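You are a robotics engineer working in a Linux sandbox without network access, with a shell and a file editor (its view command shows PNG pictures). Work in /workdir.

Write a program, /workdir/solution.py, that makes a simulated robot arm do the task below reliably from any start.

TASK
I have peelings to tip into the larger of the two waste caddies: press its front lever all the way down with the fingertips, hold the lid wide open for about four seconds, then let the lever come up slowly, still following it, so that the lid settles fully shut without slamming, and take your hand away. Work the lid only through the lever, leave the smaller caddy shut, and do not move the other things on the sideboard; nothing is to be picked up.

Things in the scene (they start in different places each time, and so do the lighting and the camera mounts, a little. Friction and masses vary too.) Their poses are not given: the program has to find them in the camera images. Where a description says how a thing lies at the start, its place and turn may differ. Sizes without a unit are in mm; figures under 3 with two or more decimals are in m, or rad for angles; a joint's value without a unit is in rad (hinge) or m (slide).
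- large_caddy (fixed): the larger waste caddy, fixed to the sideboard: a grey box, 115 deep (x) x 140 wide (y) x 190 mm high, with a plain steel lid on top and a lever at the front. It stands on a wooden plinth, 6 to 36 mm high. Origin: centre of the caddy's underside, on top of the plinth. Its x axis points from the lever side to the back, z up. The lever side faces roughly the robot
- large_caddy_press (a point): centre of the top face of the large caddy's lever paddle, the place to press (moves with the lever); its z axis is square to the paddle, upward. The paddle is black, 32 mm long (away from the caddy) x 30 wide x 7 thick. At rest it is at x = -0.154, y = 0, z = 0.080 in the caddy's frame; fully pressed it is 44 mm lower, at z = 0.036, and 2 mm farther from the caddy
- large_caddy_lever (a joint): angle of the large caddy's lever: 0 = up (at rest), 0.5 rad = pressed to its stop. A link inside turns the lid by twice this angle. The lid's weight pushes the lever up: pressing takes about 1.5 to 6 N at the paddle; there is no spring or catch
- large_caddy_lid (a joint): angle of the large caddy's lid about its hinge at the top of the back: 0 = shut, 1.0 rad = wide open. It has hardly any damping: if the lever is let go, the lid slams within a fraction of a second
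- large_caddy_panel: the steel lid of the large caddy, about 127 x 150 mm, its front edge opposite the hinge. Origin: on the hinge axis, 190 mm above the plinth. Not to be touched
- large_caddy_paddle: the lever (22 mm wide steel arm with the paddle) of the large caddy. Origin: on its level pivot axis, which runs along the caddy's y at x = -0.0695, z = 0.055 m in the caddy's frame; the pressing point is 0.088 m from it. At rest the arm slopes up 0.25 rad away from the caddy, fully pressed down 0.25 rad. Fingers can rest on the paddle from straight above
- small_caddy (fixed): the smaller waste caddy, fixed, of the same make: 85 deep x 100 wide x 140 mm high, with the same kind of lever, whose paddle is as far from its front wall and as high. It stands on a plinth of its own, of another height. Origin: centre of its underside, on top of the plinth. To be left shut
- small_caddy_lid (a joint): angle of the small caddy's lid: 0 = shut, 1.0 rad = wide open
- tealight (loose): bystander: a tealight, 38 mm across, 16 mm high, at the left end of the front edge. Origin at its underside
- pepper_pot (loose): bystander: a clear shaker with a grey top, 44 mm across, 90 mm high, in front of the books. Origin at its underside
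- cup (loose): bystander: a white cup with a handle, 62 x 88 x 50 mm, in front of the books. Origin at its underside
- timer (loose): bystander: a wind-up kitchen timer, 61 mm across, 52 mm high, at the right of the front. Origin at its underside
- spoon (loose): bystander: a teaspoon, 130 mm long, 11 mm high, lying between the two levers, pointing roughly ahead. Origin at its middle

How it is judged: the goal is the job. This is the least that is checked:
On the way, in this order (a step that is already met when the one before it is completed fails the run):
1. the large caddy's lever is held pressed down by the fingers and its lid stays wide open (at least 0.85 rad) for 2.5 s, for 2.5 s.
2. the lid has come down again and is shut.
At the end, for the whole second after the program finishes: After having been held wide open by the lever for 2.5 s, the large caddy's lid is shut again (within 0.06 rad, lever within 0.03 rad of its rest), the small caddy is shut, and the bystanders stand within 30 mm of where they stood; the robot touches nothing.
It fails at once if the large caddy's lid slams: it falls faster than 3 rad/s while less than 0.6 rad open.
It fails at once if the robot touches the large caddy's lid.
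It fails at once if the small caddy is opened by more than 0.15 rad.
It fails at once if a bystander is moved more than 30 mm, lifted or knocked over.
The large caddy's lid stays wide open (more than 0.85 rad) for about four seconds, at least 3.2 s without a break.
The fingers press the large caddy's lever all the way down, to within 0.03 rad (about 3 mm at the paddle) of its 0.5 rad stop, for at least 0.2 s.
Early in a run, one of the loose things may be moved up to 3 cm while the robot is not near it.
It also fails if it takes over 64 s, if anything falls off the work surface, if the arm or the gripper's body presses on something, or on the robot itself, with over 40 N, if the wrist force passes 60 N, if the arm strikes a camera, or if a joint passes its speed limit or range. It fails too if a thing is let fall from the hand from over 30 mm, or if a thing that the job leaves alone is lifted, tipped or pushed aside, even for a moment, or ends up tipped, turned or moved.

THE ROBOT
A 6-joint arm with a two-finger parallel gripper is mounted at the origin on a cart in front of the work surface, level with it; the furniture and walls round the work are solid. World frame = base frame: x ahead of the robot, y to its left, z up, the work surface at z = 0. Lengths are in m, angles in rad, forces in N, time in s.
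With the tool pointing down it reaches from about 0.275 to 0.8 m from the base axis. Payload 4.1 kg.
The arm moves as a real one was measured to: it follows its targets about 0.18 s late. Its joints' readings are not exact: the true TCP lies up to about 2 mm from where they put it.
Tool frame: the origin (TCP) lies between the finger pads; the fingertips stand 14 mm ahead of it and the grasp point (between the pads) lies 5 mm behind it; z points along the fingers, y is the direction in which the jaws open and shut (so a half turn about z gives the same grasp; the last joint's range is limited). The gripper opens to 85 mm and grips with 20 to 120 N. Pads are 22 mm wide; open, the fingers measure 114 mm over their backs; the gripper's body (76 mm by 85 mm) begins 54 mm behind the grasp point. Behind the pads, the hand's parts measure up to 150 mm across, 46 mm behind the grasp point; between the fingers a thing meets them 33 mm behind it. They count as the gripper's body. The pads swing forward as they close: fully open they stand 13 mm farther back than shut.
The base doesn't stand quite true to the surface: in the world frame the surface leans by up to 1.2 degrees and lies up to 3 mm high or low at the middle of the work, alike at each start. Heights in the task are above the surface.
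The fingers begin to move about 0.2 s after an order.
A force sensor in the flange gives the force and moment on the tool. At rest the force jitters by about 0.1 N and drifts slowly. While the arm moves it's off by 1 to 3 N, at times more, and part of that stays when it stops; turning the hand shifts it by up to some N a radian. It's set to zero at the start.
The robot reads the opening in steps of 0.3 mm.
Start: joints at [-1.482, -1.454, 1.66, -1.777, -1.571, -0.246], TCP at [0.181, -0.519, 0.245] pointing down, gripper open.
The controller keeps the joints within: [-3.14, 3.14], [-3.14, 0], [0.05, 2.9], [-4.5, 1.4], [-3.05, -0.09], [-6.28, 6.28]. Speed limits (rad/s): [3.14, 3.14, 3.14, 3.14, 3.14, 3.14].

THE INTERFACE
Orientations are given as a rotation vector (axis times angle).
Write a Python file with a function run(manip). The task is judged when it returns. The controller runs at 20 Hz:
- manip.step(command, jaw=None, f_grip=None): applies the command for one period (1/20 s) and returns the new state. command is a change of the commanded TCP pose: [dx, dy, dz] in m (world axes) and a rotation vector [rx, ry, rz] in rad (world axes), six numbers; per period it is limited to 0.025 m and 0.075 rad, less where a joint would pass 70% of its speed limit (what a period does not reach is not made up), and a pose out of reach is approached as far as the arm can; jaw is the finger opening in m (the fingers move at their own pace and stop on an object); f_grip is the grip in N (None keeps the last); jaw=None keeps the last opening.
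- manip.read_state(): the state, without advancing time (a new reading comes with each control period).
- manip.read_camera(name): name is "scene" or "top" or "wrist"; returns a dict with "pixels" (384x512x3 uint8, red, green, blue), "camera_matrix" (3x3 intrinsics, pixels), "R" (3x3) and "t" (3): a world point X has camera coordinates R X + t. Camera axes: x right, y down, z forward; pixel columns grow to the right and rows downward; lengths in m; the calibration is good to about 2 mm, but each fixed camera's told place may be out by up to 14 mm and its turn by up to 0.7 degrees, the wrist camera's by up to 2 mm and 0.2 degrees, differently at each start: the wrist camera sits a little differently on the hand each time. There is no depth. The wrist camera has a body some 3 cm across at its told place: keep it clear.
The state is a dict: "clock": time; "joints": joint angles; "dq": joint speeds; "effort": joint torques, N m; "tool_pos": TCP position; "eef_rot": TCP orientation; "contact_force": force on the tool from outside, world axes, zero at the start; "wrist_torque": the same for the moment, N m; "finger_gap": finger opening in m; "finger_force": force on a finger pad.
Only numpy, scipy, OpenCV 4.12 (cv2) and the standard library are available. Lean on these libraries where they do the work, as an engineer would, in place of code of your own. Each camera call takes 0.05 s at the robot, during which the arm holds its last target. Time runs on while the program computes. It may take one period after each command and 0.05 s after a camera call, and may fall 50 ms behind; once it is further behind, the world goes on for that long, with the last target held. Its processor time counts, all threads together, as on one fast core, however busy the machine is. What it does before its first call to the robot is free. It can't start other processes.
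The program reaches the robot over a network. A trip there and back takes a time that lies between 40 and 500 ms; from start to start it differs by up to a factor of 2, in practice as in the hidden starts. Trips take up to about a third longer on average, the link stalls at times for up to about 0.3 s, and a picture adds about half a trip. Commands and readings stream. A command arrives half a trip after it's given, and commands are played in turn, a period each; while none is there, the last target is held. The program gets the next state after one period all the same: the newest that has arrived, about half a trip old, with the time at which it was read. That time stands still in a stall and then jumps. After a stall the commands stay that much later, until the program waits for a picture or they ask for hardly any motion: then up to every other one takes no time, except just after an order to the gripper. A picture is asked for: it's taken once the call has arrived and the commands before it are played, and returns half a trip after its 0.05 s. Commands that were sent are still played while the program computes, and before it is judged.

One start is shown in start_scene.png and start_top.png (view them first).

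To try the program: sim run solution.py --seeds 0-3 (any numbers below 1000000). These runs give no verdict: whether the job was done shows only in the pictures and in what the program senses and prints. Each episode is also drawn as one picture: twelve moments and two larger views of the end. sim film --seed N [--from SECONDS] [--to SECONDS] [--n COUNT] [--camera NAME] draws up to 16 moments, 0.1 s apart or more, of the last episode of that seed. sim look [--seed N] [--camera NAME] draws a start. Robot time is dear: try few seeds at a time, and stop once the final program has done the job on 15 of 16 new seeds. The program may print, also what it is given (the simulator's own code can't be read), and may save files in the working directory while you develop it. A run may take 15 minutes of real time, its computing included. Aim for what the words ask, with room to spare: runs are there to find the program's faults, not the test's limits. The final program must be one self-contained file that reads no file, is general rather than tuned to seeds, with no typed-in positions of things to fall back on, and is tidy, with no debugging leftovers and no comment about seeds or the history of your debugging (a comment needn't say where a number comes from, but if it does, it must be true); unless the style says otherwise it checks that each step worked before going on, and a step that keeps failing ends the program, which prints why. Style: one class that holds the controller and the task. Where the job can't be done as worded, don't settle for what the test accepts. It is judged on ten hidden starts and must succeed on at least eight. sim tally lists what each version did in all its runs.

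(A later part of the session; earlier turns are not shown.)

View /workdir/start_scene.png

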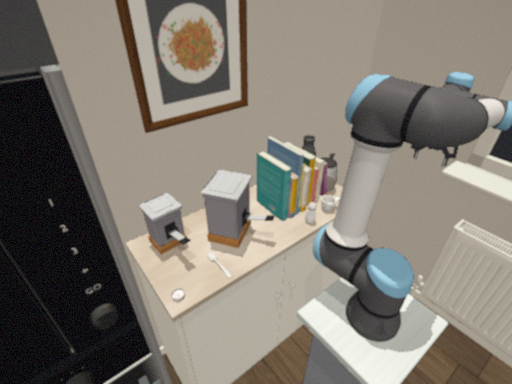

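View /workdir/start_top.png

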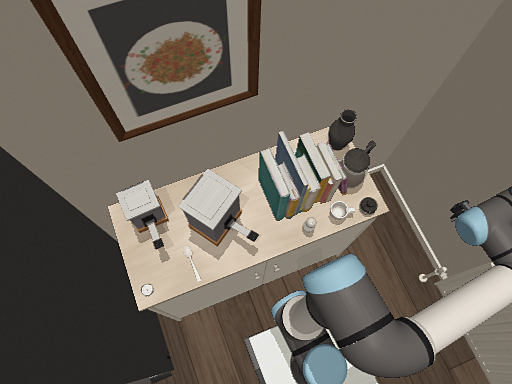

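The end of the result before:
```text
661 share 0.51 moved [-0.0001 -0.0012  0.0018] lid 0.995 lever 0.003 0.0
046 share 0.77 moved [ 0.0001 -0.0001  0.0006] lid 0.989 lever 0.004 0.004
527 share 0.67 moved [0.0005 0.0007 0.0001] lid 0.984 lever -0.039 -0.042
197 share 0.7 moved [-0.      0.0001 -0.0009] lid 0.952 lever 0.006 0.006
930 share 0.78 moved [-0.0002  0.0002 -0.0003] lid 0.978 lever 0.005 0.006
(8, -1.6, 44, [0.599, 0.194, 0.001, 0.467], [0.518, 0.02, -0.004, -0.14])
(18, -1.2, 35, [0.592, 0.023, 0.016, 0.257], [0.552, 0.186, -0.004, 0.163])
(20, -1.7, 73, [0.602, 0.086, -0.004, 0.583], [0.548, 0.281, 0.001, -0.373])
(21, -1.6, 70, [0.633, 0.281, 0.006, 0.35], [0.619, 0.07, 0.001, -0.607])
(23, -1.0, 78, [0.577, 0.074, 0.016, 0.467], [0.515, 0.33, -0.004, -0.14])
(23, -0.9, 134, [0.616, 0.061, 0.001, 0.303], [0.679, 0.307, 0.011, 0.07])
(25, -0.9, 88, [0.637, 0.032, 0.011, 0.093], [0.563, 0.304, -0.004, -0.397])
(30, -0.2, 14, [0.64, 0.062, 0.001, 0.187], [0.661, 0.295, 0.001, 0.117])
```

```bash
cd /workdir; sim run solution.py --seeds 1000-1003
```

```text
seed 1000: ran (33.17 s, 2.18 s of it while the program computed)
  peaks (forces smoothed over 0.04 s; joint_speed as a share of its limit): {'wrist_N': 20.88, 'joint_speed': 0.28}
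  printed:
    Large caddy at [0.582 0.077 0.019 0.033]: match 0.49, lever 0.82.
    Hand turned +0.0 rad from the lever, with 54 mm of room.
    Stop felt -1.2 mm from where it was expected.
    Lid seen 0.92 rad open; held wide open for 4.2 s.
    Lever back at rest (-0.000 rad): the lid is shut.
    Done.
seed 1001: ran (32.67 s, 2.09 s of it while the program computed)
  peaks (forces smoothed over 0.04 s; joint_speed as a share of its limit): {'wrist_N': 15.51, 'joint_speed': 0.27}
  printed:
    Large caddy at [0.597 0.323 0.011 0.074]: match 0.49, lever 0.88.
    Hand turned +0.0 rad from the lever, with 54 mm of room.
    Stop felt +0.9 mm from where it was expected.
    Lid seen 0.93 rad open; held wide open for 4.1 s.
    Lever back at rest (-0.001 rad): the lid is shut.
    Done.
seed 1002: ran (30.77 s, 1.69 s of it while the program computed)
  peaks (forces smoothed over 0.04 s; joint_speed as a share of its limit): {'wrist_N': 18.6, 'joint_speed': 0.28}
  printed:
    Large caddy at [ 0.598  0.074  0.028 -0.072]: match 0.49, lever 0.81.
    Hand turned +0.0 rad from the lever, with 54 mm of room.
    Stop felt -0.5 mm from where it was expected.
    Lid seen 0.95 rad open; held wide open for 4.2 s.
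    Lever back at rest (+0.001 rad): the lid is shut.
    Done.
seed 1003: ran (31.69 s, 1.66 s of it while the program computed)
  peaks (forces smoothed over 0.04 s; joint_speed as a share of its limit): {'wrist_N': 19.6, 'joint_speed': 0.24}
  printed:
    Large caddy at [ 0.54   0.248  0.019 -0.144]: match 0.46, lever 0.75.
    Hand turned +0.0 rad from the lever, with 54 mm of room.
    Stop felt +0.0 mm from where it was expected.
    Lid seen 0.95 rad open; held wide open for 4.1 s.
    Lever back at rest (+0.001 rad): the lid is shut.
    Done.
seed 1000 drawn, picture: /workdir/pics/film_13_1000.png
seed 1001 drawn, picture: /workdir/pics/film_13_1001.png
seed 1002 drawn, picture: /workdir/pics/film_13_1002.png
seed 1003 drawn, picture: /workdir/pics/film_13_1003.png
4 run
```

```bash
cd /workdir; cp $(sim film --seed 1000 --from 17 --to 29 --n 16 --camera top | awk '{print $2}') a.png; sim run solution.py --seeds 1004-1007
```

View /workdir/a.png

```text
seed 1004: ran (32.42 s, 1.15 s of it while the program computed)
  peaks (forces smoothed over 0.04 s; joint_speed as a share of its limit): {'wrist_N': 17.69, 'joint_speed': 0.36}
  printed:
    Large caddy at [ 0.53   0.246  0.01  -0.446]: match 0.48, lever 0.82.
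    Hand turned +0.0 rad from the lever, with 54 mm of room.
    Stop felt -1.4 mm from where it was expected.
    Lid seen 0.95 rad open; held wide open for 4.2 s.
    Lever back at rest (-0.001 rad): the lid is shut.
    Done.
seed 1005: ran (32.15 s, 1.32 s of it while the program computed)
  peaks (forces smoothed over 0.04 s; joint_speed as a share of its limit): {'wrist_N': 19.1, 'joint_speed': 0.38}
  printed:
    Large caddy at [0.536 0.349 0.013 0.482]: match 0.49, lever 0.77.
    Hand turned +0.0 rad from the lever, with 54 mm of room.
    Stop felt -0.8 mm from where it was expected.
    Lid seen 0.99 rad open; held wide open for 4.1 s.
    Lever back at rest (+0.005 rad): the lid is shut.
    Done.
seed 1006: ran (32.17 s, 1.46 s of it while the program computed)
  peaks (forces smoothed over 0.04 s; joint_speed as a share of its limit): {'wrist_N': 20.46, 'joint_speed': 0.28}
  printed:
    Large caddy at [0.588 0.038 0.013 0.023]: match 0.51, lever 0.79.
    Hand turned +0.2 rad from the lever, with 35 mm of room.
    Stop felt -0.5 mm from where it was expected.
    Lid seen 0.93 rad open; held wide open for 4.4 s.
    Lever back at rest (+0.001 rad): the lid is shut.
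    Done.
seed 1007: ran (31.42 s, 1.38 s of it while the program computed)
  peaks (forces smoothed over 0.04 s; joint_speed as a share of its limit): {'wrist_N': 19.42, 'joint_speed': 0.27}
  printed:
    Large caddy at [ 0.616  0.1    0.024 -0.185]: match 0.46, lever 0.79.
    Hand turned +0.0 rad from the lever, with 43 mm of room.
    Stop felt -0.1 mm from where it was expected.
    Lid seen 1.02 rad open; held wide open for 4.1 s.
    Lever back at rest (-0.000 rad): the lid is shut.
    Done.
seed 1004 drawn, picture: /workdir/pics/film_17_1004.png
seed 1005 drawn, picture: /workdir/pics/film_17_1005.png
seed 1006 drawn, picture: /workdir/pics/film_17_1006.png
seed 1007 drawn, picture: /workdir/pics/film_17_1007.png
4 run
```

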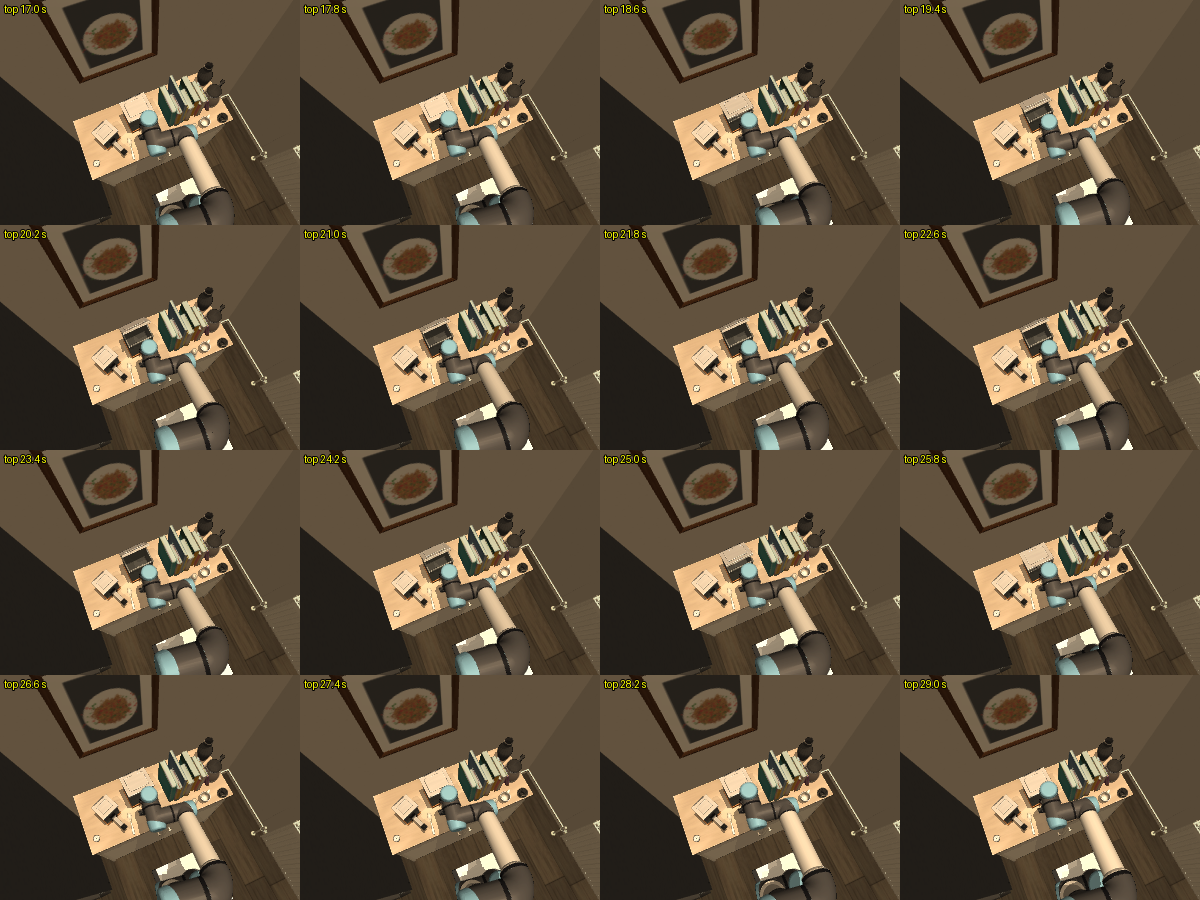

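```bash
cd /workdir; sim run solution.py --seeds 1008-1011 | grep -v drawn
```

```bash
cd /workdir; sim run solution.py --seeds 1012-1015 | grep -v drawn; sim tally; python3 - <<'E'
import cv2,glob,numpy as np
I=[]
for s in range(1000,1016):
    im=cv2.imread(glob.glob(f'pics/film_*_{s}.png')[0])
    a=cv2.resize(im[675:,600:][110:400,110:480],(287,225))
    I.append(np.hstack([im[0:225,50:230],im[225:450,950:1130],a]))
cv2.imwrite('a.png',np.vstack([np.hstack(I[r:r+3]+[I[0]*0]*(3-len(I[r:r+3]))) for r in range(0,16,3)]))
E
```

View /workdir/a.png

```text
seed 1008: ran (31.3 s, 1.25 s of it while the program computed)
  peaks (forces smoothed over 0.04 s; joint_speed as a share of its limit): {'wrist_N': 17.15, 'joint_speed': 0.27}
  printed:
    Large caddy at [0.649 0.094 0.012 0.277]: match 0.45, lever 0.71.
    Hand turned +0.0 rad from the lever, with 45 mm of room.
    Stop felt -1.2 mm from where it was expected.
    Lid seen 0.95 rad open; held wide open for 4.1 s.
    Lever back at rest (+0.002 rad): the lid is shut.
    Done.
seed 1009: ran (31.08 s, 1.22 s of it while the program computed)
  peaks (forces smoothed over 0.04 s; joint_speed as a share of its limit): {'wrist_N': 18.17, 'joint_speed': 0.24}
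  printed:
    Large caddy at [0.544 0.358 0.006 0.193]: match 0.51, lever 0.88.
    Hand turned +0.0 rad from the lever, with 54 mm of room.
    Stop felt +1.4 mm from where it was expected.
    Lid seen 0.96 rad open; held wide open for 4.1 s.
    Lever back at rest (-0.002 rad): the lid is shut.
    Done.
seed 1010: ran (30.6 s, 1.25 s of it while the program computed)
  peaks (forces smoothed over 0.04 s; joint_speed as a share of its limit): {'wrist_N': 15.82, 'joint_speed': 0.29}
  printed:
    Large caddy at [0.601 0.078 0.03  0.46 ]: match 0.48, lever 0.80.
    Hand turned -1.6 rad from the lever, with 24 mm of room.
    Stop felt +0.1 mm from where it was expected.
    Lid seen 0.99 rad open; held wide open for 4.1 s.
    Lever back at rest (-0.001 rad): the lid is shut.
    Done.
seed 1011: ran (30.81 s, 1.16 s of it while the program computed)
  peaks (forces smoothed over 0.04 s; joint_speed as a share of its limit): {'wrist_N': 16.17, 'joint_speed': 0.28}
  printed:
    Large caddy at [0.598 0.037 0.011 0.055]: match 0.50, lever 0.83.
    Hand turned -0.5 rad from the lever, with 35 mm of room.
    Stop felt -1.0 mm from where it was expected.
    Lid seen 0.99 rad open; held wide open for 4.3 s.
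    Lever back at rest (-0.001 rad): the lid is shut.
    Done.
4 run
```

```text
seed 1012: ran (45.19 s, 1.03 s of it while the program computed)
  peaks (forces smoothed over 0.04 s; joint_speed as a share of its limit): {'wrist_N': 18.86, 'joint_speed': 0.24}
  printed:
    Large caddy at [0.515 0.328 0.013 0.195]: match 0.51, lever 0.82.
    Hand turned +0.0 rad from the lever, with 54 mm of room.
    Stop felt -2.1 mm from where it was expected.
    Lid seen 0.00 rad open; held wide open for 4.1 s.
    Lever back at rest (-0.001 rad): the lid is shut.
    Attempt failed: the lid was not seen wide open.
    Stop felt -2.1 mm from where it was expected.
    Lid seen 0.00 rad open; held wide open for 4.2 s.
    Lever back at rest (-0.001 rad): the lid is shut.
    Attempt failed: the lid was not seen wide open.
    Stopped: the lid was not seen wide open.
seed 1013: ran (31.13 s, 0.82 s of it while the program computed)
  peaks (forces smoothed over 0.04 s; joint_speed as a share of its limit): {'wrist_N': 15.0, 'joint_speed': 0.31}
  printed:
    Large caddy at [ 0.634  0.277  0.027 -0.05 ]: match 0.48, lever 0.72.
    Hand turned +0.0 rad from the lever, with 54 mm of room.
    Stop felt -1.0 mm from where it was expected.
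    Lid seen 1.02 rad open; held wide open for 4.2 s.
    Lever back at rest (+0.001 rad): the lid is shut.
    Done.
seed 1014: ran (31.47 s, 0.97 s of it while the program computed)
  peaks (forces smoothed over 0.04 s; joint_speed as a share of its limit): {'wrist_N': 16.83, 'joint_speed': 0.48}
  printed:
    Large caddy at [0.568 0.088 0.031 0.448]: match 0.45, lever 0.84.
    Hand turned +0.6 rad from the lever, with 33 mm of room.
    Stop felt -0.3 mm from where it was expected.
    Lid seen 1.00 rad open; held wide open for 4.2 s.
    Lever back at rest (+0.001 rad): the lid is shut.
    Done.
seed 1015: ran (31.53 s, 0.83 s of it while the program computed)
  peaks (forces smoothed over 0.04 s; joint_speed as a share of its limit): {'wrist_N': 21.51, 'joint_speed': 0.28}
  printed:
    Large caddy at [ 0.572  0.039  0.023 -0.273]: match 0.43, lever 0.74.
    Hand turned +0.0 rad from the lever, with 54 mm of room.
    Stop felt -0.7 mm from where it was expected.
    Lid seen 0.89 rad open; held wide open for 4.2 s.
    Lever back at rest (-0.000 rad): the lid is shut.
    Done.
4 run
version 1, probe0.py: 1 runs, on seeds 0; peak wrist force 0 N, highest fall 0 mm, largest shift of a thing to be left alone 0 mm
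version 2, probe1.py: 1 runs, on seeds 0; peak wrist force 1 N, highest fall 0 mm, largest shift of a thing to be left alone 0 mm
version 3, dev.py: 1 runs, on seeds 0; peak wrist force 23 N, highest fall 0 mm, largest shift of a thing to be left alone 0 mm
version 4, dev.py: 4 runs, on seeds 2,28,35,73; peak wrist force 20 N, highest fall 0 mm, largest shift of a thing to be left alone 0 mm
version 5, dev.py: 2 runs, on seeds 44,73; peak wrist force 21 N, highest fall 0 mm, largest shift of a thing to be left alone 0 mm
version 6, solution.py as it stands: 16 runs, on seeds 1000-1015; peak wrist force 22 N, highest fall 0 mm, largest shift of a thing to be left alone 0 mm
```

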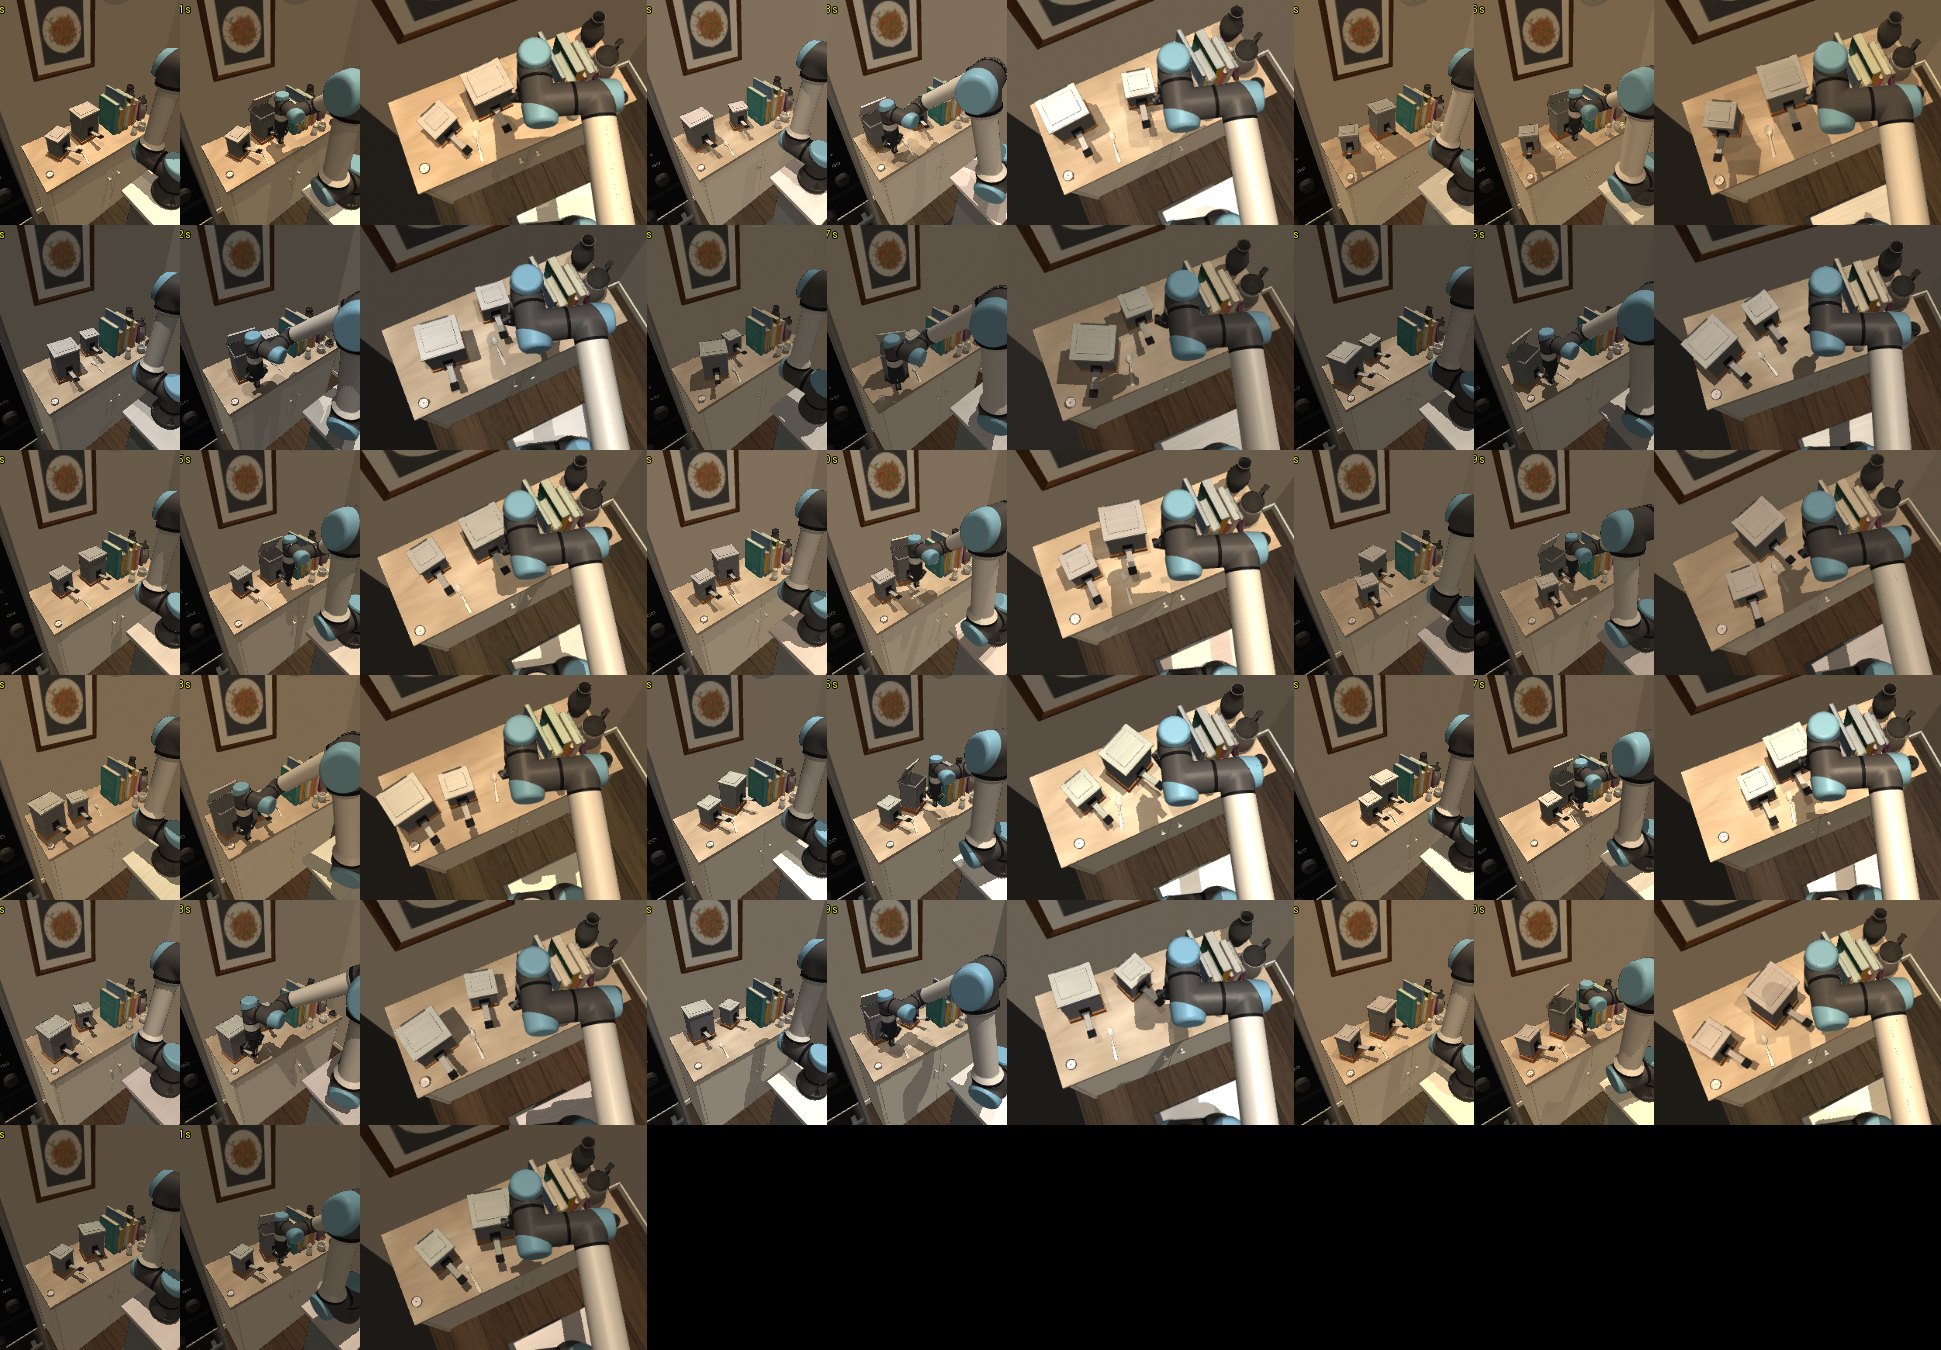

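```bash
cd /workdir; cp $(sim film --seed 1012 --from 17 --to 41 --n 16 --camera scene | awk '{print $2}') a.png; cp $(sim film --seed 1012 --from 17 --to 24.5 --n 4 --camera top | awk '{print $2}') b.png; rm -f s2.py dev.py; md5sum solution.py
```

View /workdir/a.png

View /workdir/b.png

```text
e74606d34bf0fb74c09e364b6c864e4e  solution.py
```

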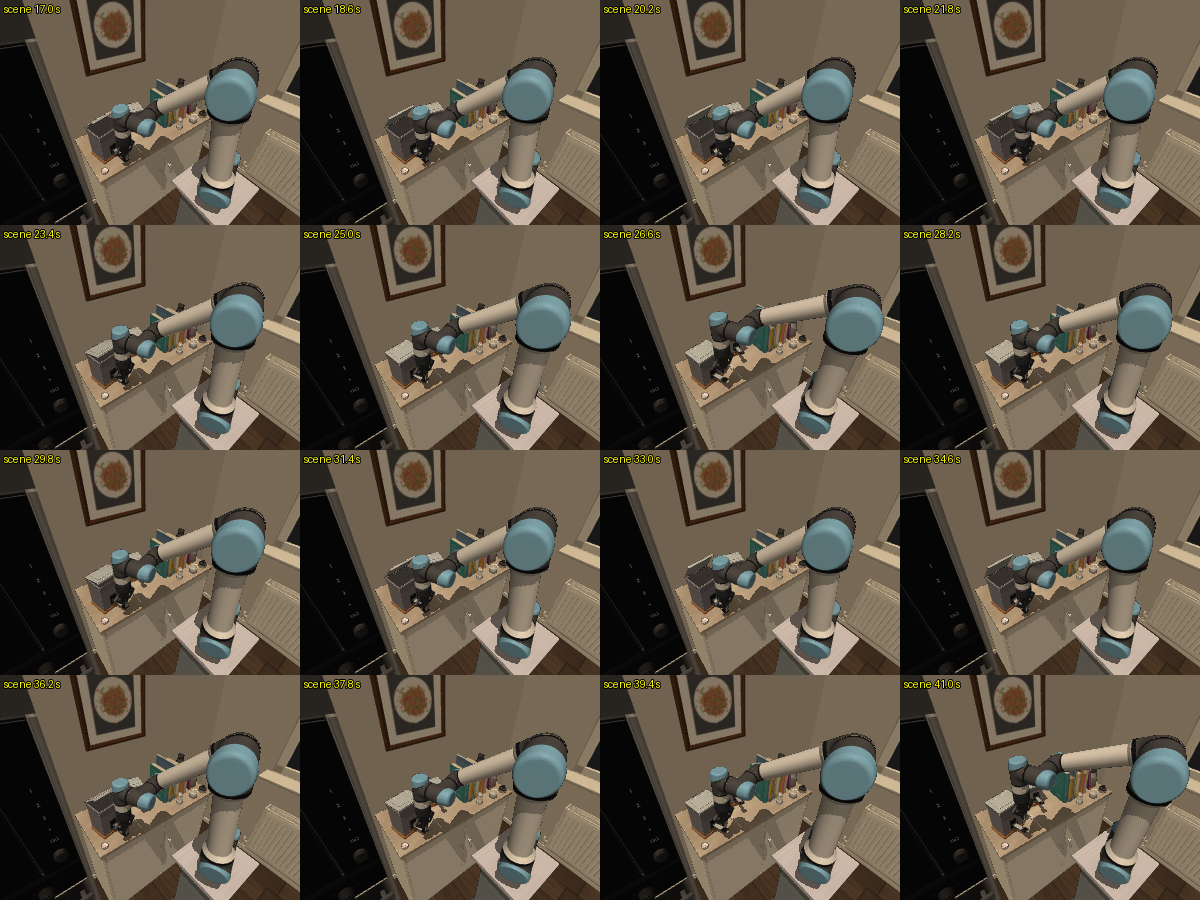

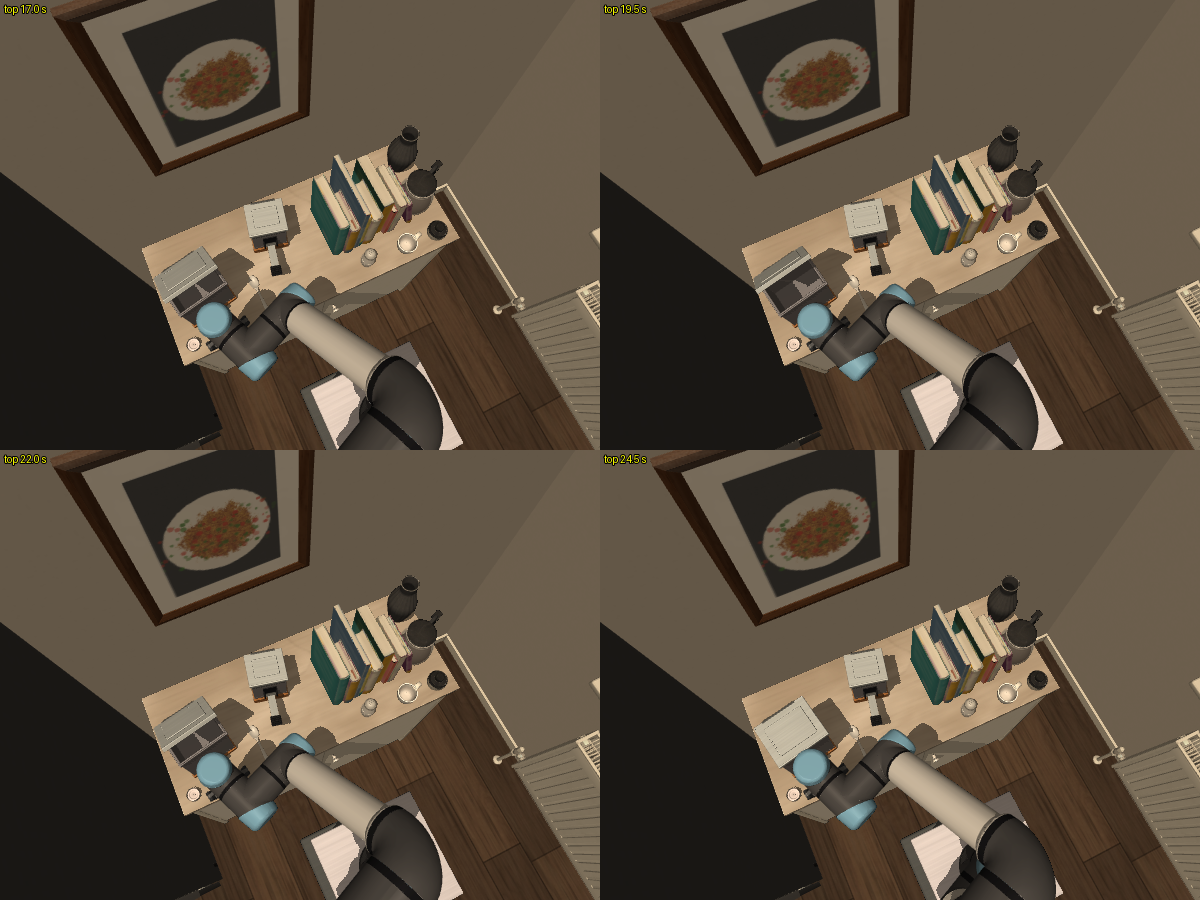

